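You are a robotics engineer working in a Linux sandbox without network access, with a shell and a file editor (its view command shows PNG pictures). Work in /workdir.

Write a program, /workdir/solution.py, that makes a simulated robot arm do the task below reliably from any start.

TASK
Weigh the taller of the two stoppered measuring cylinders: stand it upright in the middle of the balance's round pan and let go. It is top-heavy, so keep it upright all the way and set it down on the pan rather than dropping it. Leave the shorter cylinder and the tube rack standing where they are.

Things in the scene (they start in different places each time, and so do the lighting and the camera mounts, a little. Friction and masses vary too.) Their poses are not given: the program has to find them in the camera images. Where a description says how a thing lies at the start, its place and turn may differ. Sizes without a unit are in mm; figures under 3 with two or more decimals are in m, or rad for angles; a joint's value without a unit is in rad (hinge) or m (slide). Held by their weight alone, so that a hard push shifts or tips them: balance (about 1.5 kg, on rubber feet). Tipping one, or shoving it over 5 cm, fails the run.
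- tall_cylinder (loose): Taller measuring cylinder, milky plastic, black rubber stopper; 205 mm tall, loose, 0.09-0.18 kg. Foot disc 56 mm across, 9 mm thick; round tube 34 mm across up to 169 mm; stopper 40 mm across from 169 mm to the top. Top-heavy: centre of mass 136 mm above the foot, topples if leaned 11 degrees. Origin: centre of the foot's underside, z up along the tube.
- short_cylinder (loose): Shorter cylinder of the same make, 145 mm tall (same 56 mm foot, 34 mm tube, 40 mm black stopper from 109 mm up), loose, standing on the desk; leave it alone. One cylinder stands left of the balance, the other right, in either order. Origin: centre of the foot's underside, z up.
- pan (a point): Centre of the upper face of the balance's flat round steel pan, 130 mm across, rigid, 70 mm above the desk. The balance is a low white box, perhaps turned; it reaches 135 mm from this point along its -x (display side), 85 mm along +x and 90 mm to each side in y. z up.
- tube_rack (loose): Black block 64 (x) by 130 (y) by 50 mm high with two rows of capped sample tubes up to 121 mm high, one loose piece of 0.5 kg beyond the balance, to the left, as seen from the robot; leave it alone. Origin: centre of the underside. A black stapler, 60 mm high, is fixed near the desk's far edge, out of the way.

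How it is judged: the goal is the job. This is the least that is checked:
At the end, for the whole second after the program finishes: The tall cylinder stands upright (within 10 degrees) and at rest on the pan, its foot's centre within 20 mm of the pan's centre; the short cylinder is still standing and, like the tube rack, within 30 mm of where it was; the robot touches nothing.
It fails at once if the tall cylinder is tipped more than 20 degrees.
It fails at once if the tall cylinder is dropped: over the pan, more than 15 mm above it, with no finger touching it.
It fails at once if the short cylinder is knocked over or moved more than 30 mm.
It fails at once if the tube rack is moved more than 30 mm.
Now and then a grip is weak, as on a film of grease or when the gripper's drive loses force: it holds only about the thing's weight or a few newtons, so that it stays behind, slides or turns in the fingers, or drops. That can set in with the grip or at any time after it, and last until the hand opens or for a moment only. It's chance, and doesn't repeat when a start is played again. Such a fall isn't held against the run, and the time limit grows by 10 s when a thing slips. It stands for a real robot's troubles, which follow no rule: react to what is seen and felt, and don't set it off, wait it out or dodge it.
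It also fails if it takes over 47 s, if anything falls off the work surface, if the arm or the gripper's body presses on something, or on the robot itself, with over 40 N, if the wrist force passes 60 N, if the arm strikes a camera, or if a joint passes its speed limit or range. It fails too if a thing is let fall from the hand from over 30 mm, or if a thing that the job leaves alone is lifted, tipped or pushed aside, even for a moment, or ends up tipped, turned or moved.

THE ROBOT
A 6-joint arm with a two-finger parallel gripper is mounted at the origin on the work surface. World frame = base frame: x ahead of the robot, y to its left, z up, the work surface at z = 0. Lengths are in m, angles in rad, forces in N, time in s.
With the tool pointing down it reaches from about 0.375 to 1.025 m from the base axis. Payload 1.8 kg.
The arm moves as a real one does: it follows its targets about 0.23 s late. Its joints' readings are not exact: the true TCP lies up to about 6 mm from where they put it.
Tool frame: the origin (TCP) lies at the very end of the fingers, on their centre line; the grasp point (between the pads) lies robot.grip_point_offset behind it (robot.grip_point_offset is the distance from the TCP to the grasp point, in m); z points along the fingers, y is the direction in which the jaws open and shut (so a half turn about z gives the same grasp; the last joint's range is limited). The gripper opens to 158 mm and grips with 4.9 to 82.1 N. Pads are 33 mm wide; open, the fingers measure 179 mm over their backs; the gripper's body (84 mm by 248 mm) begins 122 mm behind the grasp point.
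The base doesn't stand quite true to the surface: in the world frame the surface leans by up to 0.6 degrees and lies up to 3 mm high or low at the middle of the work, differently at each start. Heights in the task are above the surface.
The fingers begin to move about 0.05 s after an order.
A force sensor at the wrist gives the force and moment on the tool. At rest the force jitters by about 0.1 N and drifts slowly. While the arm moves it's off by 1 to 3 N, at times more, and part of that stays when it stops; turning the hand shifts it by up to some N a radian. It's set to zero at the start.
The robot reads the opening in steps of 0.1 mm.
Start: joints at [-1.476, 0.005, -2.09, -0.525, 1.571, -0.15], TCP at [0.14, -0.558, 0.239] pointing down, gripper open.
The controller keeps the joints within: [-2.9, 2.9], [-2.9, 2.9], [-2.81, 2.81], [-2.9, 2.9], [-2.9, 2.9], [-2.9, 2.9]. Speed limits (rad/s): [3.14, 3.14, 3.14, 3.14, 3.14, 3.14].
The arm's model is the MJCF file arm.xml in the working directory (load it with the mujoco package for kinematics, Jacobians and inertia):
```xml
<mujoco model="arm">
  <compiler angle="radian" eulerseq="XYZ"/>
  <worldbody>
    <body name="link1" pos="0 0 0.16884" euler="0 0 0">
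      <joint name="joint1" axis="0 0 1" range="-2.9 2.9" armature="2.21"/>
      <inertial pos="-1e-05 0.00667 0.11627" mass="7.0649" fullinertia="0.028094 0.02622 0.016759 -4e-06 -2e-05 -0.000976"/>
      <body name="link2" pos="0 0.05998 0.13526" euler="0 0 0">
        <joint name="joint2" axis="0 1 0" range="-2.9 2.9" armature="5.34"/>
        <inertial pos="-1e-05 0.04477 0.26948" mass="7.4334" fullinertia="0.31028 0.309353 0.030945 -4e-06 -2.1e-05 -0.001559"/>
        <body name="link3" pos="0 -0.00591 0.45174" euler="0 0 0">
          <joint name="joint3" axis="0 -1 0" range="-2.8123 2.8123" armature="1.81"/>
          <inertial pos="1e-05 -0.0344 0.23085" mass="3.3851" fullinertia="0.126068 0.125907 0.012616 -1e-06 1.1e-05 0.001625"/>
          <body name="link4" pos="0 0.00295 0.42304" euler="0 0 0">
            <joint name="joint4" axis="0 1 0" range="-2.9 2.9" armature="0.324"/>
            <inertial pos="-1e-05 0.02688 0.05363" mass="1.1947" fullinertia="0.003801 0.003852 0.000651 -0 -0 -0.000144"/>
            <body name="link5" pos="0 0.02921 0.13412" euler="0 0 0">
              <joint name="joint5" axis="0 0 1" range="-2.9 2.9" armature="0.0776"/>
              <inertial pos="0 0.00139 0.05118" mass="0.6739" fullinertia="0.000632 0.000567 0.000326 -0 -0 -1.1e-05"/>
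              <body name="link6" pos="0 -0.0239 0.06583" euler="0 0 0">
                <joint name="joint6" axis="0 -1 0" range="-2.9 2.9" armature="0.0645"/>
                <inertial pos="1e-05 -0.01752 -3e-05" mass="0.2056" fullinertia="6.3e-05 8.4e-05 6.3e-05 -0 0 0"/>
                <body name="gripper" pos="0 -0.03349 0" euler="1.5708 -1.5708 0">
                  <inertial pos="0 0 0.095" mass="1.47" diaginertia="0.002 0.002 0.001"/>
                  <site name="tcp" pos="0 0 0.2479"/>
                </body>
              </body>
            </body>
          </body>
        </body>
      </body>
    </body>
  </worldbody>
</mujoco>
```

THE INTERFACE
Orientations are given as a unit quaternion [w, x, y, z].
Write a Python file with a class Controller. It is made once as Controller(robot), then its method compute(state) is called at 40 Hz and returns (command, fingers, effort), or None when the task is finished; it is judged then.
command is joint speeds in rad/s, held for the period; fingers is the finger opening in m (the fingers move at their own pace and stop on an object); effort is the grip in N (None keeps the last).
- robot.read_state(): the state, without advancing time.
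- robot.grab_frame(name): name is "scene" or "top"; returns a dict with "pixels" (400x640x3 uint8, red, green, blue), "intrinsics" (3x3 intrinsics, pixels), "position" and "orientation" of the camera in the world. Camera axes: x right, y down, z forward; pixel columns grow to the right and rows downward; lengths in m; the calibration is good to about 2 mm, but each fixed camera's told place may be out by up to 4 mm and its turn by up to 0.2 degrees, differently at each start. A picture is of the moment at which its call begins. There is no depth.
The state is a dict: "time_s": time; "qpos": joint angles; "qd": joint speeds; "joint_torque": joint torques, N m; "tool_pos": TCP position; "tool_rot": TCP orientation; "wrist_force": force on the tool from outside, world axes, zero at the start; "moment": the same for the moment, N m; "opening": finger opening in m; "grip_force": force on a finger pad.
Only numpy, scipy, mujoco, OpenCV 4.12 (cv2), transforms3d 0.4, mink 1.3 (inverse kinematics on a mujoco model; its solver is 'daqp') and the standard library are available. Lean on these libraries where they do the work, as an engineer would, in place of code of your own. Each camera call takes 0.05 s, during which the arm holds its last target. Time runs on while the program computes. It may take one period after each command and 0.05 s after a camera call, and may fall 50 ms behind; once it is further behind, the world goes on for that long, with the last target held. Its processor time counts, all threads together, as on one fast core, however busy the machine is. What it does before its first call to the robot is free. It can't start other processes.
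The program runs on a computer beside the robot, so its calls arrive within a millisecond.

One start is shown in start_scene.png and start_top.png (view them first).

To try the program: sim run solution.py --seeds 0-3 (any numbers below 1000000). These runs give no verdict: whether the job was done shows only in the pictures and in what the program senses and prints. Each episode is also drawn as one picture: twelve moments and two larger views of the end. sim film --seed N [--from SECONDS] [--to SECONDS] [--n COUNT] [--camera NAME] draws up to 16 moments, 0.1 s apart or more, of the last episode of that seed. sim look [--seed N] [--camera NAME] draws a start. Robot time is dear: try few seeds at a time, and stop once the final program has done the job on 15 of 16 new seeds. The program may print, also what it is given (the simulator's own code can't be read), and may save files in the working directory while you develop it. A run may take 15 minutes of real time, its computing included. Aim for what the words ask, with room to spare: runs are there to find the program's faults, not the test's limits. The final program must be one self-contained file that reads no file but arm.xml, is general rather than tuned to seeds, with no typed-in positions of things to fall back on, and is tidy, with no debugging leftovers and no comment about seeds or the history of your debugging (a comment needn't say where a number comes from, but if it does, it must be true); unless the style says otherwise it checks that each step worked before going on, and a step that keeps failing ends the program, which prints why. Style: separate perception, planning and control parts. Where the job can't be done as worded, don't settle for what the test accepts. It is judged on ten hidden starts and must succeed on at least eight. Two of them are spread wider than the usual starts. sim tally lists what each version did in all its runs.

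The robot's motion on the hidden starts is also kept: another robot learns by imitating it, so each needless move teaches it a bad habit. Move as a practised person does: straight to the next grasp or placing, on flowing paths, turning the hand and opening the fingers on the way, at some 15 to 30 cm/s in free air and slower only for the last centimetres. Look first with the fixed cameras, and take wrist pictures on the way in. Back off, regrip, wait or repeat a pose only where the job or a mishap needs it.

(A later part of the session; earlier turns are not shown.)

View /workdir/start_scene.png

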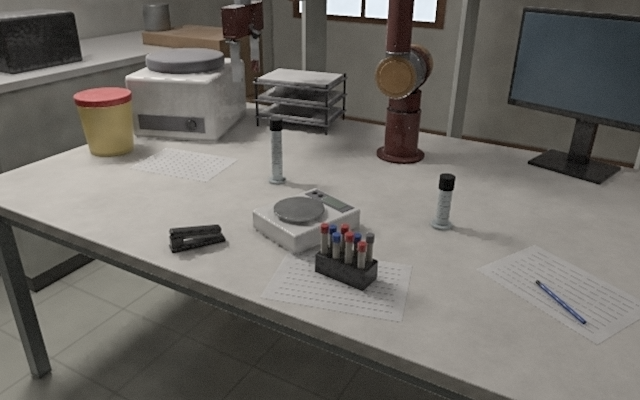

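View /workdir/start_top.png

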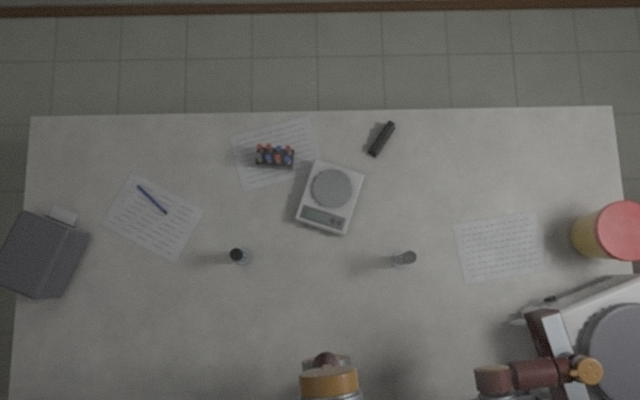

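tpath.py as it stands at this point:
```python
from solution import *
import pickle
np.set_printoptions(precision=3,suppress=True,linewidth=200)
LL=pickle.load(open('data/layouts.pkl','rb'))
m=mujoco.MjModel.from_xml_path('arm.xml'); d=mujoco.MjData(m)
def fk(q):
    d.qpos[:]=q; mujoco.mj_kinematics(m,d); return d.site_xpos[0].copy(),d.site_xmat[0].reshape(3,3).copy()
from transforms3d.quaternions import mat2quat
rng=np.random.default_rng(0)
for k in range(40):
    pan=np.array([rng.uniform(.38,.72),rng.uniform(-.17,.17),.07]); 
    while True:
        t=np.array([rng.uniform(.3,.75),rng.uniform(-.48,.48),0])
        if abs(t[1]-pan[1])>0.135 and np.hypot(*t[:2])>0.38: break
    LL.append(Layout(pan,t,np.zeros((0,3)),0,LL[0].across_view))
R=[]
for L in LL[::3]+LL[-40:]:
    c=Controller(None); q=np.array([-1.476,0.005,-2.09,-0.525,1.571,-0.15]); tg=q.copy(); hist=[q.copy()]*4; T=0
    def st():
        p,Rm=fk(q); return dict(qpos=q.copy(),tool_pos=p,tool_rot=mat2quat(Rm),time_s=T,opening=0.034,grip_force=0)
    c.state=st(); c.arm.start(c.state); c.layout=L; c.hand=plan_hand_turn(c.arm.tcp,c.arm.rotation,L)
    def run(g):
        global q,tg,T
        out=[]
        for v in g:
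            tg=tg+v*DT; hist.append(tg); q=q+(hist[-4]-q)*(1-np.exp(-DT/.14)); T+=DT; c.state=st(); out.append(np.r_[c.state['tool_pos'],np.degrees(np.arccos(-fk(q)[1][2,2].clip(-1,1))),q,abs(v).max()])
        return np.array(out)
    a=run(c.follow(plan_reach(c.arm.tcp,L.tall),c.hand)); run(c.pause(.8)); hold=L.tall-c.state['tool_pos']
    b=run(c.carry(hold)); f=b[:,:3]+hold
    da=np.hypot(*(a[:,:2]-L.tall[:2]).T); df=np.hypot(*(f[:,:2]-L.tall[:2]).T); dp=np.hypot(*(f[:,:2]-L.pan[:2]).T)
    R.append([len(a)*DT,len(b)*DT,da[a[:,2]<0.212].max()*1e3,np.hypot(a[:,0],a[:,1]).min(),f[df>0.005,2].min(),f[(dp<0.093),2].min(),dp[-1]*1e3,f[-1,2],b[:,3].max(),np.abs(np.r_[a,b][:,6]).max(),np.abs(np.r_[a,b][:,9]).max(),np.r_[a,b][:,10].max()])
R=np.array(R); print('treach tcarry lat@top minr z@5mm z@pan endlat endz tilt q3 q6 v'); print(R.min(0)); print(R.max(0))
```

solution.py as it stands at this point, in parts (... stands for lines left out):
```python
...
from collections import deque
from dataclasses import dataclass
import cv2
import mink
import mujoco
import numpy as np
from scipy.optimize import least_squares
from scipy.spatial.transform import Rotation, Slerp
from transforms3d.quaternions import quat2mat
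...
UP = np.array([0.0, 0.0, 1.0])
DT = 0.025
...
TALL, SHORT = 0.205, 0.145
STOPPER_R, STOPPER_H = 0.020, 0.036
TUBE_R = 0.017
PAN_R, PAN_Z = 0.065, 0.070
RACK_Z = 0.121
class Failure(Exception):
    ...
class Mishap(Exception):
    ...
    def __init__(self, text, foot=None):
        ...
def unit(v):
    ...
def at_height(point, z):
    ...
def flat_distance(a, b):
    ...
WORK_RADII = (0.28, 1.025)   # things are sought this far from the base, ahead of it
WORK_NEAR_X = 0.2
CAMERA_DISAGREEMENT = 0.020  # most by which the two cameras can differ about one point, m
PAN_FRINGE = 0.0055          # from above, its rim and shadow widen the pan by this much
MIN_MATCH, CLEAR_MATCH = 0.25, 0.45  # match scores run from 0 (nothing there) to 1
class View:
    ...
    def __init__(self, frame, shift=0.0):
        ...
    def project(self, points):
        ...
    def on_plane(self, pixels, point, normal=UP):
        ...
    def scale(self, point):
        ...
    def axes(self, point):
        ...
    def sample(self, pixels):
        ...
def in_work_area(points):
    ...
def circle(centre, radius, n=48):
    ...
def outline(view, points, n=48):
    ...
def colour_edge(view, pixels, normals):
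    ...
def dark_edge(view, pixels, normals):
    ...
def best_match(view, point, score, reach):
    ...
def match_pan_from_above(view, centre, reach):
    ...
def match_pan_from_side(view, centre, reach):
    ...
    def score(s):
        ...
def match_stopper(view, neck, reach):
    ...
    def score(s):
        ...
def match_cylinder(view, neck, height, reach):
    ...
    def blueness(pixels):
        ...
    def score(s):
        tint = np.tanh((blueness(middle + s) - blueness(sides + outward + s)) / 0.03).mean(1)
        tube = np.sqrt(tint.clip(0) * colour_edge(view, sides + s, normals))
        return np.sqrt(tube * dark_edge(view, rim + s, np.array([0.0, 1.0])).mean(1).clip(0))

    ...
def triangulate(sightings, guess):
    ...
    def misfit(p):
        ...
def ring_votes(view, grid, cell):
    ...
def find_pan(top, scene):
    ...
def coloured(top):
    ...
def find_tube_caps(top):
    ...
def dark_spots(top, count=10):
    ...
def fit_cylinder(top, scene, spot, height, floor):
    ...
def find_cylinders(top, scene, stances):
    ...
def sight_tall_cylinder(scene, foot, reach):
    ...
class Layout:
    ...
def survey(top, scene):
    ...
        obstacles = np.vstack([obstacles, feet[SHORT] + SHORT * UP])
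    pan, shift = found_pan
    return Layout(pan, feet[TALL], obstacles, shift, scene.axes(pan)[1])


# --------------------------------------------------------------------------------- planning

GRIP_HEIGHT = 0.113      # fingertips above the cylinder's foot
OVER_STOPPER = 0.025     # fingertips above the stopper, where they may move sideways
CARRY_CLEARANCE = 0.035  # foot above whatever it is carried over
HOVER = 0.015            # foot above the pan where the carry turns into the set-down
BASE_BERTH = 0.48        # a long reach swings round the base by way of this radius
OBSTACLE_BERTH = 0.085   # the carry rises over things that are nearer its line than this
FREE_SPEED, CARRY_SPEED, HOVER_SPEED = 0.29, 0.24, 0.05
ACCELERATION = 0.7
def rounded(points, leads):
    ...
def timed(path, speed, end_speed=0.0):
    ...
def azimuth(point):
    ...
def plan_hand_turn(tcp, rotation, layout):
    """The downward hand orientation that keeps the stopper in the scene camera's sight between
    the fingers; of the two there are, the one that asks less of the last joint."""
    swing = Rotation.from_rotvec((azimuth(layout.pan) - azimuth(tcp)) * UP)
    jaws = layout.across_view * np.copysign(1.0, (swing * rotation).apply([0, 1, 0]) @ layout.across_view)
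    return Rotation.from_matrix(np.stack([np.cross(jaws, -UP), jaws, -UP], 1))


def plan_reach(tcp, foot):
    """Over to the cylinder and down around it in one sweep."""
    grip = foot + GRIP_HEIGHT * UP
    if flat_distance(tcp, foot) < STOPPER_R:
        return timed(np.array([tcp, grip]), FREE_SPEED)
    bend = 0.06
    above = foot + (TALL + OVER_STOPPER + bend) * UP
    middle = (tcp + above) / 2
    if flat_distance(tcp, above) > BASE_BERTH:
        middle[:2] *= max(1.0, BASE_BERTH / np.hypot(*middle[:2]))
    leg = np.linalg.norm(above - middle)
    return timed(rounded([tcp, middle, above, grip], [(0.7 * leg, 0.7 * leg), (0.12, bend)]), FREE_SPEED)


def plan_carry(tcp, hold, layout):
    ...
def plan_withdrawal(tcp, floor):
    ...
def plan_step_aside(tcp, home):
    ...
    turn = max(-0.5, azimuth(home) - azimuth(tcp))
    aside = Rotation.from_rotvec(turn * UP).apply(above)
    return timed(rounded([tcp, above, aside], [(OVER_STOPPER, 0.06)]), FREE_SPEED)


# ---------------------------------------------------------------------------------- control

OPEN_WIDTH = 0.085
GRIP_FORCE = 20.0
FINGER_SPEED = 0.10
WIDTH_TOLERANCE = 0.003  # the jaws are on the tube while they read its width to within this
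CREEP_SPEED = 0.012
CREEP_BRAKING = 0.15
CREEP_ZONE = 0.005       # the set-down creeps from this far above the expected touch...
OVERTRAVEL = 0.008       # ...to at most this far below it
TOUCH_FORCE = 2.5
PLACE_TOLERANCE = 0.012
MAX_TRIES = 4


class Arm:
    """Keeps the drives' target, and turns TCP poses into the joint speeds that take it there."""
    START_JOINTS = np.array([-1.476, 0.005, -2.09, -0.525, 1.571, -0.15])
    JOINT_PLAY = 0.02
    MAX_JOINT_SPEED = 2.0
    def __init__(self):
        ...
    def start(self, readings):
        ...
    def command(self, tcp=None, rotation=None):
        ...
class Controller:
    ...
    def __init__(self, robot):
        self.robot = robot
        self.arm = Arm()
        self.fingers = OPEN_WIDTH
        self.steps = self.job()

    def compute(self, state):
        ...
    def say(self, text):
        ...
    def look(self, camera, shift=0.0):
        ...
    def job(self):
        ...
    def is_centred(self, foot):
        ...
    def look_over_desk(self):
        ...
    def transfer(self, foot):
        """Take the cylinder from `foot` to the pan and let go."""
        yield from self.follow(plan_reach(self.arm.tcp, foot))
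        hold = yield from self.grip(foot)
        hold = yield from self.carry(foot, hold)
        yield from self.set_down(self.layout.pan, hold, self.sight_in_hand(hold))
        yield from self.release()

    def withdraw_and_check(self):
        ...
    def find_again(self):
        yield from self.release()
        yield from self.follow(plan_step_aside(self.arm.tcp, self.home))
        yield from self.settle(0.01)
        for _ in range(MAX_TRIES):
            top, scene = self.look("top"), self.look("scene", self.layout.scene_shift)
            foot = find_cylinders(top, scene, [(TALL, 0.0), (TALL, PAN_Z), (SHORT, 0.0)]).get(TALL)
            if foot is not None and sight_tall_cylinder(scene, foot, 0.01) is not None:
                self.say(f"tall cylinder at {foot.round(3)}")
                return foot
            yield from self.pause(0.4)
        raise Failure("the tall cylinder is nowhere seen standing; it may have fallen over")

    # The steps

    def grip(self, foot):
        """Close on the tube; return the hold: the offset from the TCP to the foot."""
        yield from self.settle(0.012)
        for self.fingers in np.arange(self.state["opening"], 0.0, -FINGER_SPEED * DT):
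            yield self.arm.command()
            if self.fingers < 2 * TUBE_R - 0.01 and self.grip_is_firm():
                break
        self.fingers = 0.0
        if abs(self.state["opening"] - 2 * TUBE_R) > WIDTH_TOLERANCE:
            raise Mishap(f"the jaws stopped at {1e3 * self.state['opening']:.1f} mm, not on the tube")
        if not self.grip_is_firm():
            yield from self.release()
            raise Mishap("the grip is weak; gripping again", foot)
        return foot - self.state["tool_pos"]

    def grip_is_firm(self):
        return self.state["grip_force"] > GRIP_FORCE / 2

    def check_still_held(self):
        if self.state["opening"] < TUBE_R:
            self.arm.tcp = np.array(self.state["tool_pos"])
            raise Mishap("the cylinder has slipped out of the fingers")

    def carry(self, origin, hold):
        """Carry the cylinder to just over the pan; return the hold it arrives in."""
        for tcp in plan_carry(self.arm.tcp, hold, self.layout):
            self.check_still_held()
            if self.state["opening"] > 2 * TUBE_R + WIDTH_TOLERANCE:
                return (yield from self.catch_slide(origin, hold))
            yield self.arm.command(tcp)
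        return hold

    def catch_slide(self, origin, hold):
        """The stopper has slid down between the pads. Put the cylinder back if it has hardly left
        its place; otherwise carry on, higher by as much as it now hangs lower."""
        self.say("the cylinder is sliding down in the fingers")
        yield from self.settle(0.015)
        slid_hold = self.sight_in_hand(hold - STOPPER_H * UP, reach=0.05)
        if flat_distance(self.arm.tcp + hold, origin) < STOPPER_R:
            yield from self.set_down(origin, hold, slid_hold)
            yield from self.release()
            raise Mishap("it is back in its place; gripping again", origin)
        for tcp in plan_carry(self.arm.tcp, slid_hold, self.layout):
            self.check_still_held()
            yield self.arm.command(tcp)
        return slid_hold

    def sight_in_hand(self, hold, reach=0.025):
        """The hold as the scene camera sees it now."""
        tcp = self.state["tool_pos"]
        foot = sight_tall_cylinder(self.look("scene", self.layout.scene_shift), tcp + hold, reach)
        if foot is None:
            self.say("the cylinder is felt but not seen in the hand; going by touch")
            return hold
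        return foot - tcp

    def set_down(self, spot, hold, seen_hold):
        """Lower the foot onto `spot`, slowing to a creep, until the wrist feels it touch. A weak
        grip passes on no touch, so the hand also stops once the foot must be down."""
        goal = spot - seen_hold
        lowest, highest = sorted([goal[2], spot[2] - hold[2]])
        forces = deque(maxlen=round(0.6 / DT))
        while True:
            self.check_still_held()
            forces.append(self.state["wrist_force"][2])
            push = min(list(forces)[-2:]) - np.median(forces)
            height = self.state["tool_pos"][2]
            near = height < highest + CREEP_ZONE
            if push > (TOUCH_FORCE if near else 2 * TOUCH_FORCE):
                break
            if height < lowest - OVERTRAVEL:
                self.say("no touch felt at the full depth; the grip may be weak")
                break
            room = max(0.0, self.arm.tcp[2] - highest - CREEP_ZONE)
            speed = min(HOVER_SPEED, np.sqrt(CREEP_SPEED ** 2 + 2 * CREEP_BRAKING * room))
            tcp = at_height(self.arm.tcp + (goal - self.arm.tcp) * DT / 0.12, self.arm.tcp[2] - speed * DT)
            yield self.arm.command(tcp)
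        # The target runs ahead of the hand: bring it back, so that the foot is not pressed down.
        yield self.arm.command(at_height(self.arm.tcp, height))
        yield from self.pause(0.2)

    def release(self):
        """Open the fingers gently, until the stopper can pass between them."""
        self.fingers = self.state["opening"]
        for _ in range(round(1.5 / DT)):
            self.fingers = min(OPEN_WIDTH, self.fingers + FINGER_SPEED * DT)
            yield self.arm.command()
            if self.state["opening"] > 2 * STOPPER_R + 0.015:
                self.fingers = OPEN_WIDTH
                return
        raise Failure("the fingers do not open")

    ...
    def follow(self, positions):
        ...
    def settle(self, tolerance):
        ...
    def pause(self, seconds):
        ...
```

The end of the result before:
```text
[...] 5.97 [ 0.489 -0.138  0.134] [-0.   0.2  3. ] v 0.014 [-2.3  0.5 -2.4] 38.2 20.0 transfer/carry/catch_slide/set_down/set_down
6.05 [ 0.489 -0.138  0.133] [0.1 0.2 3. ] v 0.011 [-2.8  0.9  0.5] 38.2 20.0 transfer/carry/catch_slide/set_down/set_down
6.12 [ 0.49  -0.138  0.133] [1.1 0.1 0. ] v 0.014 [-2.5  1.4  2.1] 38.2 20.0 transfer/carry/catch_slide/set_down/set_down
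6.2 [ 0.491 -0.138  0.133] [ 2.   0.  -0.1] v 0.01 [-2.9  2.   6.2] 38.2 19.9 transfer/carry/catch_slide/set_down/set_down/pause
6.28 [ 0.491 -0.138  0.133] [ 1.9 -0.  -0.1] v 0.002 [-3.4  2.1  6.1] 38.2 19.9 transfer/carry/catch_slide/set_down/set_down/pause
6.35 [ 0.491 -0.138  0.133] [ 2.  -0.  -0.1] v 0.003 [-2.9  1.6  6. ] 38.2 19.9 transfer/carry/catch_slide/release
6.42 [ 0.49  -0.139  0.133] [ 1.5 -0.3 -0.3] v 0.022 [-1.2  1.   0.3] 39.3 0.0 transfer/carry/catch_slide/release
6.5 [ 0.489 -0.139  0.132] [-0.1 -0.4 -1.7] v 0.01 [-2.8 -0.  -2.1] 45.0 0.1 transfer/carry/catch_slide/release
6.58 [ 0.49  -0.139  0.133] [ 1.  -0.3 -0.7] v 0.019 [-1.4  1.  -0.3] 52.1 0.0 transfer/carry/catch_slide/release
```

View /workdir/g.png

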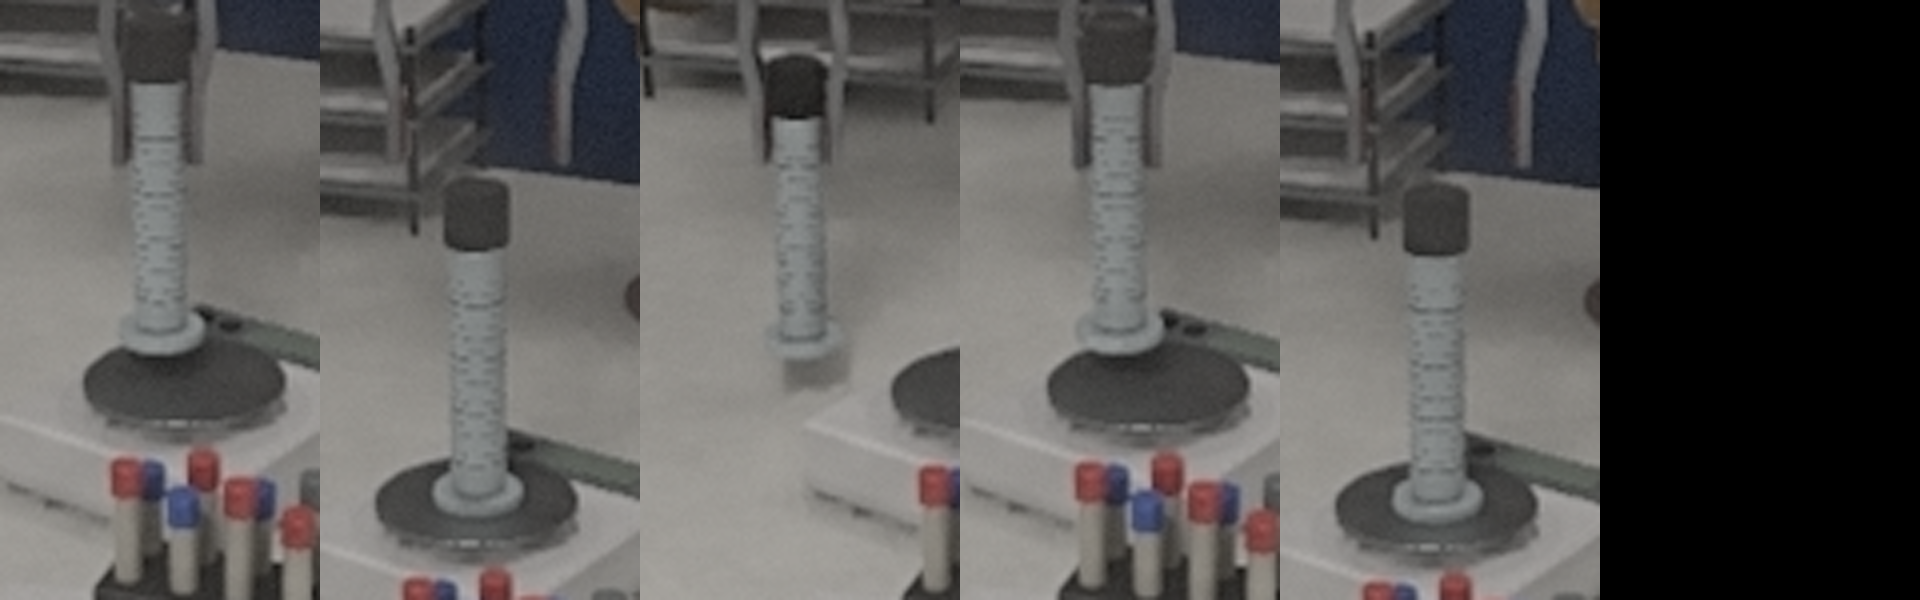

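```bash
cd /workdir; python - <<'E'
s=open('solution.py').read()
def rep(a,b):
    global s
    assert a in s,a
    s=s.replace(a,b)
rep("GRIP_HEIGHT = 0.113      # fingertips above the cylinder's foot","GRIP_HEIGHT = 0.105      # fingertips above the cylinder's foot")
rep("def plan_reach(tcp, foot):","def plan_reach(tcp, foot, grip_height):"); rep("foot + GRIP_HEIGHT * UP","foot + grip_height * UP")
rep("plan_reach(self.arm.tcp, foot))","plan_reach(self.arm.tcp, foot, self.grip_height))")
rep("        self.steps = self.job()","        self.grip_height = GRIP_HEIGHT\n        self.steps = self.job()")
rep("OPEN_WIDTH = 0.085","OPEN_WIDTH = 0.080")
rep("WIDTH_TOLERANCE = 0.003  # the jaws are on the tube while they read its width to within this","WIDTH_TOLERANCE = 0.0025  # the jaws are on the tube while they read its width to within this")
rep("CREEP_ZONE = 0.005       #","CREEP_ZONE = 0.005        #"); rep("OVERTRAVEL = 0.008       #","OVERTRAVEL = 0.008        #")
rep("/ 0.03).mean(1)","/ 0.03).clip(0).mean(1)"); rep("np.sqrt(tint.clip(0) * colour_edge","np.sqrt(tint * colour_edge")
rep("sight_tall_cylinder(scene, foot, 0.01)","sight_tall_cylinder(scene, foot, CAMERA_DISAGREEMENT)")
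a=s.index('    def grip(self'); b=s.index('    def sight_in_hand')
s=s[:a]+'''    def grip(self, foot):
        """Close on the tube; return the hold: the offset from the TCP to the foot."""
        yield from self.settle(0.03)
        for width in np.arange(self.state["opening"], 0.0, -FINGER_SPEED * DT):
            self.fingers = width
            yield self.arm.command()
            if width < 2 * TUBE_R - 0.01 and self.grip_is_firm():
                break
        self.fingers = 0.0
        opening = self.state["opening"]
        if not 2 * TUBE_R - WIDTH_TOLERANCE < opening < 2 * STOPPER_R + WIDTH_TOLERANCE:
            raise Mishap(f"the jaws stopped at {1e3 * opening:.1f} mm, not on the cylinder")
        if self.stopper_is_between_pads():
            self.grip_height -= STOPPER_H / 3
            yield from self.release()
            raise Mishap("the pads met the stopper; gripping lower", foot)
        if not self.grip_is_firm():
            yield from self.release()
            raise Mishap("the grip is weak; gripping again", foot)
        return foot - self.state["tool_pos"]

    def grip_is_firm(self):
        return self.state["grip_force"] > GRIP_FORCE / 2

    def stopper_is_between_pads(self):
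        return self.state["opening"] > 2 * TUBE_R + WIDTH_TOLERANCE

    def check_still_held(self):
        if self.state["opening"] < TUBE_R:
            raise Mishap("the cylinder has slipped out of the fingers")

    def carry(self, origin, hold):
        """Carry the cylinder to just over the pan; return the hold it arrives in. If the grip
        fails before the cylinder has left its place, it is put back; later, the pan is the
        nearest safe place."""
        for tcp in plan_carry(self.arm.tcp, hold, self.layout):
            self.check_still_held()
            slid = self.stopper_is_between_pads()
            if flat_distance(self.arm.tcp + hold, origin) < STOPPER_R and (slid or not self.grip_is_firm()):
                self.say("the grip is giving way; putting the cylinder back")
                yield from self.set_down(origin, hold, (yield from self.measure_slide(hold)))
                yield from self.release()
                raise Mishap("it stands in its place; gripping again", origin)
            if slid:
                self.say("the cylinder has slid down in the fingers; carrying it higher")
                return (yield from self.carry_by_stopper(hold))
            yield self.arm.command(tcp)
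        return hold

    def carry_by_stopper(self, hold):
        hold = yield from self.measure_slide(hold)
        for tcp in plan_carry(self.arm.tcp, hold, self.layout):
            self.check_still_held()
            yield self.arm.command(tcp)
        return hold

    def measure_slide(self, hold):
        """Stop, and see how the cylinder hangs now; return the new hold."""
        yield from self.settle(0.015)
        self.check_still_held()
        if self.stopper_is_between_pads():
            return self.sight_in_hand(hold - STOPPER_H * UP, reach=0.05)
        return self.sight_in_hand(hold)

'''+s[b:]
a=s.index('    def set_down'); b=s.index('    def release')
s=s[:a]+'''    def set_down(self, spot, hold, seen_hold):
        """Lower the foot onto `spot`, slowing to a creep, until the wrist feels a lasting touch.
        A weak grip passes on no touch, so the hand also stops once the foot must be down."""
        goal = spot - seen_hold
        lowest, highest = sorted([goal[2], spot[2] - hold[2]])
        forces = deque(maxlen=round(0.6 / DT))
        while (height := self.state["tool_pos"][2]) > lowest - OVERTRAVEL:
            self.check_still_held()
            forces.append(self.state["wrist_force"][2])
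            unloaded = np.median(forces)
            threshold = TOUCH_FORCE if height < highest + CREEP_ZONE else 2 * TOUCH_FORCE
            if min(list(forces)[-2:]) - unloaded > threshold:
                # The target runs ahead of the hand: bring it back, so as not to press down.
                yield self.arm.command(at_height(self.arm.tcp, height))
                yield from self.pause(0.2)
                if self.state["wrist_force"][2] - unloaded > TOUCH_FORCE / 2:
                    return
            room = max(0.0, self.arm.tcp[2] - highest - CREEP_ZONE)
            speed = min(HOVER_SPEED, np.sqrt(CREEP_SPEED ** 2 + 2 * CREEP_BRAKING * room))
            centred = self.arm.tcp + (goal - self.arm.tcp) * DT / CENTRING_TIME
            yield self.arm.command(at_height(centred, self.arm.tcp[2] - speed * DT))
        self.say("no touch felt at the full depth; the grip may be weak")

'''+s[b:]
rep("TOUCH_FORCE = 2.5","CENTRING_TIME = 0.12\nTOUCH_FORCE = 2.5")
open('solution.py','w').write(s)
E
python tl.py | head -4; sed -i 's/plan_reach(c.arm.tcp,L.tall),c.hand)/plan_reach(c.arm.tcp,L.tall,GRIP_HEIGHT))/; s/c.arm.start(c.state)/c.arm.start(q)/; s/c.carry(hold)/c.carry(L.tall,hold)/; s/grip_force=0/grip_force=20/' tpath.py; python tpath.py; cat solution.py
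```

```text
s tall tallAsShort short shortAsTall rest panT panS shift pan tall dist obst i j
[ 0.    0.49  0.    0.53  0.    0.    0.47  0.4   0.55  0.42 -0.12  0.34 -0.41  0.16  0.11  0.    0.  ]
[58.    0.72  0.4   0.74  0.    0.    0.67  0.64  2.13  0.53  0.    0.53 -0.17  0.29  0.47  1.    0.  ]
[111.     0.83   0.55   0.86   0.61   0.47   0.85   0.92  12.81   0.68   0.14   0.68   0.39   0.5    0.69   2.     2.  ]
treach tcarry lat@top minr z@5mm z@pan endlat endz tilt q3 q6 v
[ 1.95   1.375  1.65   0.367  0.073  0.097 18.315  0.097  0.     2.09   0.301  0.637]
[ 5.175  3.425  2.809  0.575  0.077  0.098 19.821  0.098  0.     2.543  1.584  1.543]
"""Stand the taller measuring cylinder on the balance's pan.

Perception fits the things' known shapes to the two fixed cameras' pictures. Planning makes
rounded, speed-limited paths for the downward-pointing hand. Control follows them and checks
each step. The pads clamp the tube around its centre of mass, just below the stopper.
"""
from collections import deque
from dataclasses import dataclass

import cv2
import mink
import mujoco
import numpy as np
from scipy.optimize import least_squares
from scipy.spatial.transform import Rotation, Slerp
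from transforms3d.quaternions import quat2mat

cv2.setNumThreads(1)

UP = np.array([0.0, 0.0, 1.0])
DT = 0.025

# The things' sizes, m.
TALL, SHORT = 0.205, 0.145
STOPPER_R, STOPPER_H = 0.020, 0.036
TUBE_R = 0.017
PAN_R, PAN_Z = 0.065, 0.070
RACK_Z = 0.121


class Failure(Exception):
    """The job cannot go on."""


class Mishap(Exception):
    """A step went wrong in a way that another try may put right. `foot` is where the cylinder
    now stands, if that is known."""

    def __init__(self, text, foot=None):
        super().__init__(text)
        self.foot = foot


def unit(v):
    return v / np.linalg.norm(v)


def at_height(point, z):
    return np.array([point[0], point[1], z])


def flat_distance(a, b):
    return float(np.hypot(*(a - b)[:2]))


# ------------------------------------------------------------------------------- perception

WORK_RADII = (0.28, 1.025)   # things are sought this far from the base, ahead of it
WORK_NEAR_X = 0.2
CAMERA_DISAGREEMENT = 0.020  # most by which the two cameras can differ about one point, m
PAN_FRINGE = 0.0055          # from above, its rim and shadow widen the pan by this much
MIN_MATCH, CLEAR_MATCH = 0.25, 0.45  # match scores run from 0 (nothing there) to 1


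class View:
    """One calibrated picture; `shift` corrects the camera's told position."""

    def __init__(self, frame, shift=0.0):
        self.K = np.asarray(frame["intrinsics"], float)
        self.pos = np.asarray(frame["position"], float) + shift
        self.R = quat2mat(frame["orientation"])
        self.image = cv2.GaussianBlur(frame["pixels"].astype(np.float32), (0, 0), 0.7)

    def project(self, points):
        p = (points - self.pos) @ self.R @ self.K.T
        return p[..., :2] / p[..., 2:]

    def on_plane(self, pixels, point, normal=UP):
        """Where the pixels' rays meet the plane through `point`."""
        pixels = np.asarray(pixels, float)
        rays = np.insert(pixels, 2, 1.0, axis=-1) @ np.linalg.inv(self.K).T @ self.R.T
        return self.pos + rays * ((point - self.pos) @ normal / (rays @ normal))[..., None]

    def scale(self, point):
        """Pixels per metre at `point`."""
        return self.K[0, 0] / ((point - self.pos) @ self.R[:, 2])

    def axes(self, point):
        """Level unit vectors at `point`: towards the camera, and to the picture's right."""
        towards = unit(at_height(self.pos - point, 0.0))
        return towards, np.cross(UP, towards)

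    def sample(self, pixels):
        """Colours at an (m, n, 2) array of pixel positions."""
        return cv2.remap(self.image, pixels.astype(np.float32), None, cv2.INTER_LINEAR,
                         borderMode=cv2.BORDER_REPLICATE)


def in_work_area(points):
    r = np.hypot(points[..., 0], points[..., 1])
    return (r > WORK_RADII[0]) & (r < WORK_RADII[1]) & (points[..., 0] > WORK_NEAR_X)


def circle(centre, radius, n=48):
    angle = np.linspace(0, 2 * np.pi, n, endpoint=False)
    return centre + radius * np.stack([np.cos(angle), np.sin(angle), np.zeros(n)], 1)


def outline(view, points, n=48):
    """Evenly spaced pixels on the outline of a convex solid, and their outward normals."""
    hull = cv2.convexHull(view.project(points).astype(np.float32))[:, 0].astype(float)
    hull = np.vstack([hull, hull[:1]])
    arc = np.r_[0, np.cumsum(np.linalg.norm(np.diff(hull, axis=0), axis=1))]
    along = np.linspace(0, arc[-1], n, endpoint=False)
    pixels = np.stack([np.interp(along, arc, column) for column in hull.T], 1)
    tangent = np.roll(pixels, -1, 0) - np.roll(pixels, 1, 0)
    normals = tangent[:, ::-1] * [1, -1] / np.linalg.norm(tangent, axis=1, keepdims=True)
    return pixels, normals * np.sign(np.sum(normals * (pixels - pixels.mean(0))))


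def colour_edge(view, pixels, normals):
    """How clearly the colour changes across an edge, whichever side is the lighter."""
    step = view.sample(pixels + normals) - view.sample(pixels - normals)
    return np.tanh(np.linalg.norm(step, axis=-1) / 30).mean(1)


def dark_edge(view, pixels, normals):
    """How clearly the inner side of an edge is darker than the outer, point by point."""
    inner, outer = view.sample(pixels - normals)[..., 1], view.sample(pixels + normals)[..., 1]
    return np.tanh(4 * (outer - inner) / (outer + inner + 20))


def best_match(view, point, score, reach):
    """Slide a shape up to `reach` m each way; return the best pixel for `point` and its score."""
    shift = np.zeros(2)
    for span, step in ((np.ceil(reach * view.scale(point)), 1.0), (0.8, 0.2)):
        ticks = np.arange(-span, span + step / 2, step)
        shifts = shift + np.stack(np.meshgrid(ticks, ticks), -1).reshape(-1, 2)
        scores = score(shifts[:, None])
        shift = shifts[scores.argmax()]
    return view.project(point) + shift, float(scores.max())


def match_pan_from_above(view, centre, reach):
    pixels, normals = outline(view, circle(centre, PAN_R + PAN_FRINGE), 64)
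    return best_match(view, centre, lambda s: colour_edge(view, pixels + s, normals), reach)


def match_pan_from_side(view, centre, reach):
    """The rim and its shadow make edges too; the face's edge has an even colour just inside."""
    pixels, normals = outline(view, circle(centre, PAN_R), 64)

    def score(s):
        return (colour_edge(view, pixels + s, normals)
                - colour_edge(view, pixels + s - 2.5 * normals, normals) / 2)

    return best_match(view, centre, score, reach)


def match_stopper(view, neck, reach):
    """Match a stopper from above; `neck` is the centre of its underside. The outline's weakest
    quarter counts extra, so that the dark end of some longer thing does not pass for one."""
    rims = np.vstack([circle(neck, STOPPER_R), circle(neck + STOPPER_H * UP, STOPPER_R)])
    pixels, normals = outline(view, rims)

    def score(s):
        edge = np.sort(dark_edge(view, pixels + s, normals), axis=1).clip(0)
        return np.sqrt(edge.mean(1) * edge[:, :len(pixels) // 4].mean(1))

    return best_match(view, neck, score, reach)


def match_cylinder(view, neck, height, reach):
    """Match an upright cylinder from the side by what stays in sight between the fingers:
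    the stopper's lower rim, and the sides of the bluish tube."""
    towards, right = view.axes(neck)
    angle = np.linspace(-0.8, 0.8, 9)[:, None]
    rim = view.project(neck + STOPPER_R * (np.cos(angle) * towards + np.sin(angle) * right))
    axis = neck - np.linspace(0.01, height - STOPPER_H - 0.025, 20)[:, None] * UP
    middle = np.tile(view.project(axis), (2, 1))
    sides = np.vstack([view.project(axis + side * TUBE_R * right) for side in (-1, 1)])
    outward = sides - middle
    normals = outward / np.linalg.norm(outward, axis=1, keepdims=True)

    def blueness(pixels):
        colour = view.sample(pixels)
        return (colour[..., 2] - colour[..., 0]) / (colour[..., 2] + colour[..., 0] + 20)

    def score(s):
        tint = np.tanh((blueness(middle + s) - blueness(sides + outward + s)) / 0.03).clip(0).mean(1)
        tube = np.sqrt(tint * colour_edge(view, sides + s, normals))
        return np.sqrt(tube * dark_edge(view, rim + s, np.array([0.0, 1.0])).mean(1).clip(0))

    return best_match(view, neck, score, reach)


def triangulate(sightings, guess):
    """The point that best fits (view, pixel) pairs; its height is known to be that of `guess`."""
    def misfit(p):
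        seen = [(view.project(p) - pixel) / view.scale(p) for view, pixel in sightings]
        return np.concatenate(seen + [[1.5 * (p[2] - guess[2])]])

    return at_height(least_squares(misfit, guess, method="lm").x, guess[2])


def ring_votes(view, grid, cell):
    """For each point of a level grid, how much of a pan-sized ring of edges surrounds it."""
    n = int(PAN_R / cell) + 3
    u, v = np.meshgrid(*[np.arange(-n, n + 1.0)] * 2)
    ring = np.exp(-(np.hypot(u, v) - PAN_R / cell) ** 2)
    ring /= ring.sum()
    doubled = 2 * np.arctan2(v, u)
    flat = view.sample(view.project(grid))
    gx, gy = (cv2.Sobel(flat, -1, *order, scale=1 / 8) for order in ((1, 0), (0, 1)))
    xx, yy, xy = (np.einsum("ijk,ijk->ij", a, b) for a, b in ((gx, gx), (gy, gy), (gx, gy)))
    strength = xx + yy + 12.0
    return (cv2.filter2D((xx - yy) / strength, -1, ring * np.cos(doubled))
            + cv2.filter2D(2 * xy / strength, -1, ring * np.sin(doubled))).clip(0)


def find_pan(top, scene):
    """The pan's centre, and the shift of the scene camera that makes it see the pan there."""
    cell = 0.004
    x, y = np.meshgrid(np.arange(WORK_NEAR_X, WORK_RADII[1], cell), np.arange(-0.7, 0.7, cell))
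    grid = np.stack([x, y, np.full_like(x, PAN_Z)], -1)
    slack = np.ones((2 * int(CAMERA_DISAGREEMENT / cell) + 3,) * 2)
    votes = ring_votes(top, grid, cell) * cv2.dilate(ring_votes(scene, grid, cell), slack)
    guess = grid.reshape(-1, 3)[(votes * in_work_area(grid)).argmax()]
    top_pixel, top_score = match_pan_from_above(top, guess, 3 * cell)
    guess = top.on_plane(top_pixel, guess)
    scene_pixel, scene_score = match_pan_from_side(scene, guess, CAMERA_DISAGREEMENT)
    if (top_score + scene_score) / 2 < MIN_MATCH:
        return None
    pan = triangulate([(top, top_pixel), (scene, scene_pixel)], guess)
    return pan, pan - scene.on_plane(scene_pixel, pan, unit(scene.pos - pan))


def coloured(top):
    """Mask of the strongly coloured pixels; in the work area these are the rack's tube caps."""
    brightest, dimmest = np.maximum.reduce(cv2.split(top.image)), np.minimum.reduce(cv2.split(top.image))
    return (brightest - dimmest > 0.35 * brightest + 10).astype(np.uint8)


def find_tube_caps(top):
    points = top.on_plane(np.argwhere(coloured(top))[:, ::-1], RACK_Z * UP)
    return points[in_work_area(points)]


def dark_spots(top, count=10):
    """Colourless spots of a stopper's size in the overhead view that are darker than all around
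    them, as rows of (column, row, distinctness)."""
    shade = np.log(cv2.cvtColor(top.image, cv2.COLOR_RGB2GRAY) + 10.0)
    radius = round(1.6 * STOPPER_R * top.scale(top.on_plane(top.K[:2, 2], TALL * UP)))
    ring = cv2.circle(np.zeros((2 * radius + 1,) * 2, np.uint8), (radius, radius), radius, 1)
    contrast = cv2.erode(cv2.blur(shade, (3, 3)), ring) - cv2.blur(shade, (7, 7))
    window = np.ones((13, 13))
    peaks = (contrast > 0) & (contrast == cv2.dilate(contrast, window)) & (cv2.dilate(coloured(top), window) == 0)
    spots = np.c_[np.argwhere(peaks)[:, ::-1], np.tanh(contrast[peaks] / 0.2)][np.argsort(-contrast[peaks])]
    return spots[in_work_area(top.on_plane(spots[:, :2], TALL * UP))][:count]


def fit_cylinder(top, scene, spot, height, floor):
    """Explain a dark spot as the stopper of a cylinder standing at level `floor`: (score, foot)."""
    neck_z = floor + height - STOPPER_H
    neck = at_height(top.on_plane(spot[:2], (neck_z + STOPPER_H / 2) * UP), neck_z)
    top_pixel, top_score = match_stopper(top, neck, 0.006)
    if top_score < MIN_MATCH / 2:
        return 0.0, None
    neck = top.on_plane(top_pixel, neck)
    scene_pixel, scene_score = match_cylinder(scene, neck, height, CAMERA_DISAGREEMENT)
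    if scene_score < MIN_MATCH:
        return 0.0, None
    neck = triangulate([(top, top_pixel), (scene, scene_pixel)], neck)
    return np.sqrt(spot[2] * top_score * scene_score), at_height(neck, floor)


def find_cylinders(top, scene, stances):
    """The feet of the upright cylinders, by height. `stances` are the (height, floor) pairs that
    may occur; each spot is given the one that fits it best."""
    found = [max(((*fit_cylinder(top, scene, spot, height, floor), height) for height, floor in stances),
                 key=lambda fit: fit[0]) for spot in dark_spots(top)]
    return {height: foot for score, foot, height in sorted(found, key=lambda fit: fit[0]) if score > 0}


def sight_tall_cylinder(scene, foot, reach):
    """Where the side view puts the foot expected at `foot`, or None if it is not seen upright
    near there. One view lacks depth, so the distance from the camera stays as expected."""
    neck = foot + (TALL - STOPPER_H) * UP
    pixel, score = match_cylinder(scene, neck, TALL, reach)
    if score < CLEAR_MATCH:
        return None
    return foot + scene.on_plane(pixel, neck, scene.axes(neck)[0]) - neck


@dataclass
class Layout:
    pan: np.ndarray
    tall: np.ndarray          # the tall cylinder's foot
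    obstacles: np.ndarray     # top points of the things to be left alone
    scene_shift: np.ndarray   # correction of the scene camera's position
    across_view: np.ndarray   # level direction across the scene camera's view of the pan


def survey(top, scene):
    """The desk's layout, or None if something was not found."""
    found_pan = find_pan(top, scene)
    feet = find_cylinders(top, scene, [(TALL, 0.0), (SHORT, 0.0)])
    if found_pan is None or TALL not in feet:
        return None
    obstacles = find_tube_caps(top)
    if SHORT in feet:
        obstacles = np.vstack([obstacles, feet[SHORT] + SHORT * UP])
    pan, shift = found_pan
    return Layout(pan, feet[TALL], obstacles, shift, scene.axes(pan)[1])


# --------------------------------------------------------------------------------- planning

GRIP_HEIGHT = 0.105      # fingertips above the cylinder's foot
OVER_STOPPER = 0.025     # fingertips above the stopper, where they may move sideways
CARRY_CLEARANCE = 0.035  # foot above whatever it is carried over
HOVER = 0.015            # foot above the pan where the carry turns into the set-down
BASE_BERTH = 0.48        # a long reach swings round the base by way of this radius
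OBSTACLE_BERTH = 0.085   # the carry rises over things that are nearer its line than this
FREE_SPEED, CARRY_SPEED, HOVER_SPEED = 0.29, 0.24, 0.05
ACCELERATION = 0.7


def rounded(points, leads):
    """A dense polyline through `points`, each corner cut by an arc with (in, out) lengths."""
< truncated lines 338-354 >
... 2, axis=0), axis=1) / ds ** 2
    limit = np.r_[0, np.minimum(speed ** 2, ACCELERATION / (curvature + 1e-9)), end_speed ** 2]
    v = np.sqrt(np.min(limit + 2 * ACCELERATION * np.abs(s[:, None] - s), axis=1))
    t = np.r_[0, np.cumsum(2 * ds / (v[1:] + v[:-1]))]
    ticks = np.linspace(0, t[-1], int(np.ceil(t[-1] / DT)) + 1)[1:]
    return np.stack([np.interp(ticks, t, column) for column in points.T], 1)


def azimuth(point):
    return np.arctan2(point[1], point[0])


def plan_hand_turn(tcp, rotation, layout):
    """The downward hand orientation that keeps the stopper in the scene camera's sight between
    the fingers; of the two there are, the one that asks less of the last joint."""
    swing = Rotation.from_rotvec((azimuth(layout.pan) - azimuth(tcp)) * UP)
    jaws = layout.across_view * np.copysign(1.0, (swing * rotation).apply([0, 1, 0]) @ layout.across_view)
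    return Rotation.from_matrix(np.stack([np.cross(jaws, -UP), jaws, -UP], 1))


def plan_reach(tcp, foot, grip_height):
    """Over to the cylinder and down around it in one sweep."""
    grip = foot + grip_height * UP
    if flat_distance(tcp, foot) < STOPPER_R:
        return timed(np.array([tcp, grip]), FREE_SPEED)
    bend = 0.06
    above = foot + (TALL + OVER_STOPPER + bend) * UP
    middle = (tcp + above) / 2
    if flat_distance(tcp, above) > BASE_BERTH:
        middle[:2] *= max(1.0, BASE_BERTH / np.hypot(*middle[:2]))
    leg = np.linalg.norm(above - middle)
    return timed(rounded([tcp, middle, above, grip], [(0.7 * leg, 0.7 * leg), (0.12, bend)]), FREE_SPEED)


def plan_carry(tcp, hold, layout):
    """Up, across and down to just over the pan. `hold` leads from the TCP to the foot."""
    foot = tcp + hold
    line = np.linspace(foot, layout.pan, 30)[:, None]
    in_the_way = np.linalg.norm((line - layout.obstacles)[..., :2], axis=-1).min(0) < OBSTACLE_BERTH
    level = layout.obstacles[in_the_way, 2].max(initial=PAN_Z) + CARRY_CLEARANCE
    points = [foot, at_height(foot, level), at_height(layout.pan, level), layout.pan + HOVER * UP]
    lead = min(0.07, flat_distance(foot, layout.pan) / 2)
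    leads = [(CARRY_CLEARANCE + 0.005, lead), (lead, CARRY_CLEARANCE - HOVER)]
    return timed(rounded(points, leads), CARRY_SPEED, HOVER_SPEED) - hold


def plan_withdrawal(tcp, floor):
    """Straight up until the fingers are clear of a cylinder standing at this level."""
    return timed(np.array([tcp, at_height(tcp, max(floor + TALL + OVER_STOPPER, tcp[2] + 0.01))]), FREE_SPEED)


def plan_step_aside(tcp, home):
    """Up and back towards `home`, so that the overhead camera sees what was under the hand."""
    above = at_height(tcp, max(PAN_Z + TALL + 2 * OVER_STOPPER, tcp[2] + 0.01))
    turn = max(-0.5, azimuth(home) - azimuth(tcp))
    aside = Rotation.from_rotvec(turn * UP).apply(above)
    return timed(rounded([tcp, above, aside], [(OVER_STOPPER, 0.06)]), FREE_SPEED)


# ---------------------------------------------------------------------------------- control

OPEN_WIDTH = 0.080
GRIP_FORCE = 20.0
FINGER_SPEED = 0.10
WIDTH_TOLERANCE = 0.0025  # the jaws are on the tube while they read its width to within this
CREEP_SPEED = 0.012
CREEP_BRAKING = 0.15
CREEP_ZONE = 0.005        # the set-down creeps from this far above the expected touch...
OVERTRAVEL = 0.008        # ...to at most this far below it
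CENTRING_TIME = 0.12
TOUCH_FORCE = 2.5
PLACE_TOLERANCE = 0.012
MAX_TRIES = 4


class Arm:
    """Keeps the drives' target, and turns TCP poses into the joint speeds that take it there."""

    START_JOINTS = np.array([-1.476, 0.005, -2.09, -0.525, 1.571, -0.15])
    JOINT_PLAY = 0.02
    MAX_JOINT_SPEED = 2.0

    def __init__(self):
        model = mujoco.MjModel.from_xml_path("arm.xml")
        self.target = mink.Configuration(model)
        self.task = mink.FrameTask("tcp", "site", position_cost=1.0, orientation_cost=1.0)
        speeds = {model.joint(j).name: self.MAX_JOINT_SPEED for j in range(model.njnt)}
        self.limits = [mink.ConfigurationLimit(model), mink.VelocityLimit(model, speeds)]

    def start(self, readings):
        """The drives begin at the start pose, though the joints may rest a little off it."""
        parked = np.abs(readings - self.START_JOINTS) < self.JOINT_PLAY
        self.target.update(np.where(parked, self.START_JOINTS, readings))
        pose = self.target.get_transform_frame_to_world("tcp", "site")
        self.tcp, self.rotation = pose.translation().copy(), Rotation.from_matrix(pose.rotation().as_matrix())

    def command(self, tcp=None, rotation=None):
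        """Joint speeds for one period; what is not given stays as it is."""
        if tcp is not None:
            self.tcp = np.array(tcp)
        if rotation is not None:
            self.rotation = rotation
        self.task.set_target(mink.SE3.from_rotation_and_translation(
            mink.SO3.from_matrix(self.rotation.as_matrix()), self.tcp))
        speeds = mink.solve_ik(self.target, [self.task], DT, "daqp", damping=1e-6, limits=self.limits)
        self.target.integrate_inplace(speeds, DT)
        return speeds


class Controller:
    """The steps of the job, written as generators that yield joint speeds, one set a period."""

    def __init__(self, robot):
        self.robot = robot
        self.arm = Arm()
        self.fingers = OPEN_WIDTH
        self.grip_height = GRIP_HEIGHT
        self.steps = self.job()

    def compute(self, state):
        self.state = state
        try:
            return next(self.steps), self.fingers, GRIP_FORCE
        except Failure as failure:
            self.say(f"giving up: {failure}")
        except StopIteration:
            pass
        return None

    def say(self, text):
        print(f"{self.state['time_s']:5.1f} s  {text}")

    def look(self, camera, shift=0.0):
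        view = View(self.robot.grab_frame(camera), shift)
        self.state = self.robot.read_state()
        return view

    # The job

    def job(self):
        self.layout = self.look_over_desk()
        self.arm.start(self.state["qpos"])
        self.home = self.arm.tcp
        self.hand = plan_hand_turn(self.home, self.arm.rotation, self.layout)
        foot = self.layout.tall
        for _ in range(MAX_TRIES):
            try:
                yield from self.transfer(foot)
                foot = yield from self.withdraw_and_check()
            except Mishap as mishap:
                self.say(mishap)
                foot = mishap.foot if mishap.foot is not None else (yield from self.find_again())
            if self.is_centred(foot):
                self.say(f"done: it is seen standing on the pan, "
                         f"{1e3 * flat_distance(foot, self.layout.pan):.0f} mm off centre")
                return
        raise Failure(f"the cylinder is not in the middle of the pan after {MAX_TRIES} tries")

    def is_centred(self, foot):
        return np.linalg.norm(foot - self.layout.pan) < PLACE_TOLERANCE

    def look_over_desk(self):
        for _ in range(MAX_TRIES):
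            layout = survey(self.look("top"), self.look("scene"))
            if layout is not None:
                self.say(f"tall cylinder at {layout.tall[:2].round(3)}, pan at {layout.pan[:2].round(3)}")
                return layout
        raise Failure("the cameras do not show the pan and the tall cylinder")

    def transfer(self, foot):
        """Take the cylinder from `foot` to the pan and let go."""
        yield from self.follow(plan_reach(self.arm.tcp, foot, self.grip_height))
        hold = yield from self.grip(foot)
        hold = yield from self.carry(foot, hold)
        yield from self.set_down(self.layout.pan, hold, self.sight_in_hand(hold))
        yield from self.release()

    def withdraw_and_check(self):
        yield from self.follow(plan_withdrawal(self.arm.tcp, PAN_Z))
        yield from self.settle(0.01)
        foot = sight_tall_cylinder(self.look("scene", self.layout.scene_shift), self.layout.pan, 0.025)
        if foot is None or not self.is_centred(foot):
            raise Mishap("the cylinder is not seen standing in the middle of the pan")
        return foot

    def find_again(self):
        yield from self.release()
        yield from self.follow(plan_step_aside(self.arm.tcp, self.home))
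        yield from self.settle(0.01)
        for _ in range(MAX_TRIES):
            top, scene = self.look("top"), self.look("scene", self.layout.scene_shift)
            foot = find_cylinders(top, scene, [(TALL, 0.0), (TALL, PAN_Z), (SHORT, 0.0)]).get(TALL)
            if foot is not None and sight_tall_cylinder(scene, foot, CAMERA_DISAGREEMENT) is not None:
                self.say(f"tall cylinder at {foot.round(3)}")
                return foot
            yield from self.pause(0.4)
        raise Failure("the tall cylinder is nowhere seen standing; it may have fallen over")

    # The steps

    def grip(self, foot):
        """Close on the tube; return the hold: the offset from the TCP to the foot."""
        yield from self.settle(0.03)
        for width in np.arange(self.state["opening"], 0.0, -FINGER_SPEED * DT):
            self.fingers = width
            yield self.arm.command()
            if width < 2 * TUBE_R - 0.01 and self.grip_is_firm():
                break
        self.fingers = 0.0
        opening = self.state["opening"]
        if not 2 * TUBE_R - WIDTH_TOLERANCE < opening < 2 * STOPPER_R + WIDTH_TOLERANCE:
            raise Mishap(f"the jaws stopped at {1e3 * opening:.1f} mm, not on the cylinder")
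        if self.stopper_is_between_pads():
            self.grip_height -= STOPPER_H / 3
            yield from self.release()
            raise Mishap("the pads met the stopper; gripping lower", foot)
        if not self.grip_is_firm():
            yield from self.release()
            raise Mishap("the grip is weak; gripping again", foot)
        return foot - self.state["tool_pos"]

    def grip_is_firm(self):
        return self.state["grip_force"] > GRIP_FORCE / 2

    def stopper_is_between_pads(self):
        return self.state["opening"] > 2 * TUBE_R + WIDTH_TOLERANCE

    def check_still_held(self):
        if self.state["opening"] < TUBE_R:
            raise Mishap("the cylinder has slipped out of the fingers")

    def carry(self, origin, hold):
        """Carry the cylinder to just over the pan; return the hold it arrives in. If the grip
        fails before the cylinder has left its place, it is put back; later, the pan is the
        nearest safe place."""
        for tcp in plan_carry(self.arm.tcp, hold, self.layout):
            self.check_still_held()
            slid = self.stopper_is_between_pads()
            if flat_distance(self.arm.tcp + hold, origin) < STOPPER_R and (slid or not self.grip_is_firm()):
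                self.say("the grip is giving way; putting the cylinder back")
                yield from self.set_down(origin, hold, (yield from self.measure_slide(hold)))
                yield from self.release()
                raise Mishap("it stands in its place; gripping again", origin)
            if slid:
                self.say("the cylinder has slid down in the fingers; carrying it higher")
                return (yield from self.carry_by_stopper(hold))
            yield self.arm.command(tcp)
        return hold

    def carry_by_stopper(self, hold):
        hold = yield from self.measure_slide(hold)
        for tcp in plan_carry(self.arm.tcp, hold, self.layout):
            self.check_still_held()
            yield self.arm.command(tcp)
        return hold

    def measure_slide(self, hold):
        """Stop, and see how the cylinder hangs now; return the new hold."""
        yield from self.settle(0.015)
        self.check_still_held()
        if self.stopper_is_between_pads():
            return self.sight_in_hand(hold - STOPPER_H * UP, reach=0.05)
        return self.sight_in_hand(hold)

    def sight_in_hand(self, hold, reach=0.025):
        """The hold as the scene camera sees it now."""
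        tcp = self.state["tool_pos"]
        foot = sight_tall_cylinder(self.look("scene", self.layout.scene_shift), tcp + hold, reach)
        if foot is None:
            self.say("the cylinder is felt but not seen in the hand; going by touch")
            return hold
        return foot - tcp

    def set_down(self, spot, hold, seen_hold):
        """Lower the foot onto `spot`, slowing to a creep, until the wrist feels a lasting touch.
        A weak grip passes on no touch, so the hand also stops once the foot must be down."""
        goal = spot - seen_hold
        lowest, highest = sorted([goal[2], spot[2] - hold[2]])
        forces = deque(maxlen=round(0.6 / DT))
        while (height := self.state["tool_pos"][2]) > lowest - OVERTRAVEL:
            self.check_still_held()
            forces.append(self.state["wrist_force"][2])
            unloaded = np.median(forces)
            threshold = TOUCH_FORCE if height < highest + CREEP_ZONE else 2 * TOUCH_FORCE
            if min(list(forces)[-2:]) - unloaded > threshold:
                # The target runs ahead of the hand: bring it back, so as not to press down.
                yield self.arm.command(at_height(self.arm.tcp, height))
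                yield from self.pause(0.2)
                if self.state["wrist_force"][2] - unloaded > TOUCH_FORCE / 2:
                    return
            room = max(0.0, self.arm.tcp[2] - highest - CREEP_ZONE)
            speed = min(HOVER_SPEED, np.sqrt(CREEP_SPEED ** 2 + 2 * CREEP_BRAKING * room))
            centred = self.arm.tcp + (goal - self.arm.tcp) * DT / CENTRING_TIME
            yield self.arm.command(at_height(centred, self.arm.tcp[2] - speed * DT))
        self.say("no touch felt at the full depth; the grip may be weak")

    def release(self):
        """Open the fingers gently, until the stopper can pass between them."""
        self.fingers = self.state["opening"]
        for _ in range(round(1.5 / DT)):
            self.fingers = min(OPEN_WIDTH, self.fingers + FINGER_SPEED * DT)
            yield self.arm.command()
            if self.state["opening"] > 2 * STOPPER_R + 0.015:
                self.fingers = OPEN_WIDTH
                return
        raise Failure("the fingers do not open")

    # Motion

    def follow(self, positions):
        """Follow timed positions, making what is left of the hand's turn early on the way."""
        turn = Slerp([0, 1], Rotation.concatenate([self.arm.rotation, self.hand]))
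        share = np.linspace(0, 4 / 3, len(positions)).clip(0, 1)
        for tcp, rotation in zip(positions, turn(share ** 2 * (3 - 2 * share))):
            yield self.arm.command(tcp, rotation)

    def settle(self, tolerance):
        for _ in range(round(1.5 / DT)):
            if np.linalg.norm(self.state["tool_pos"] - self.arm.tcp) < tolerance:
                return
            yield self.arm.command()
        raise Failure("the arm does not reach its target")

    def pause(self, seconds):
        for _ in range(round(seconds / DT)):
            yield self.arm.command()
```

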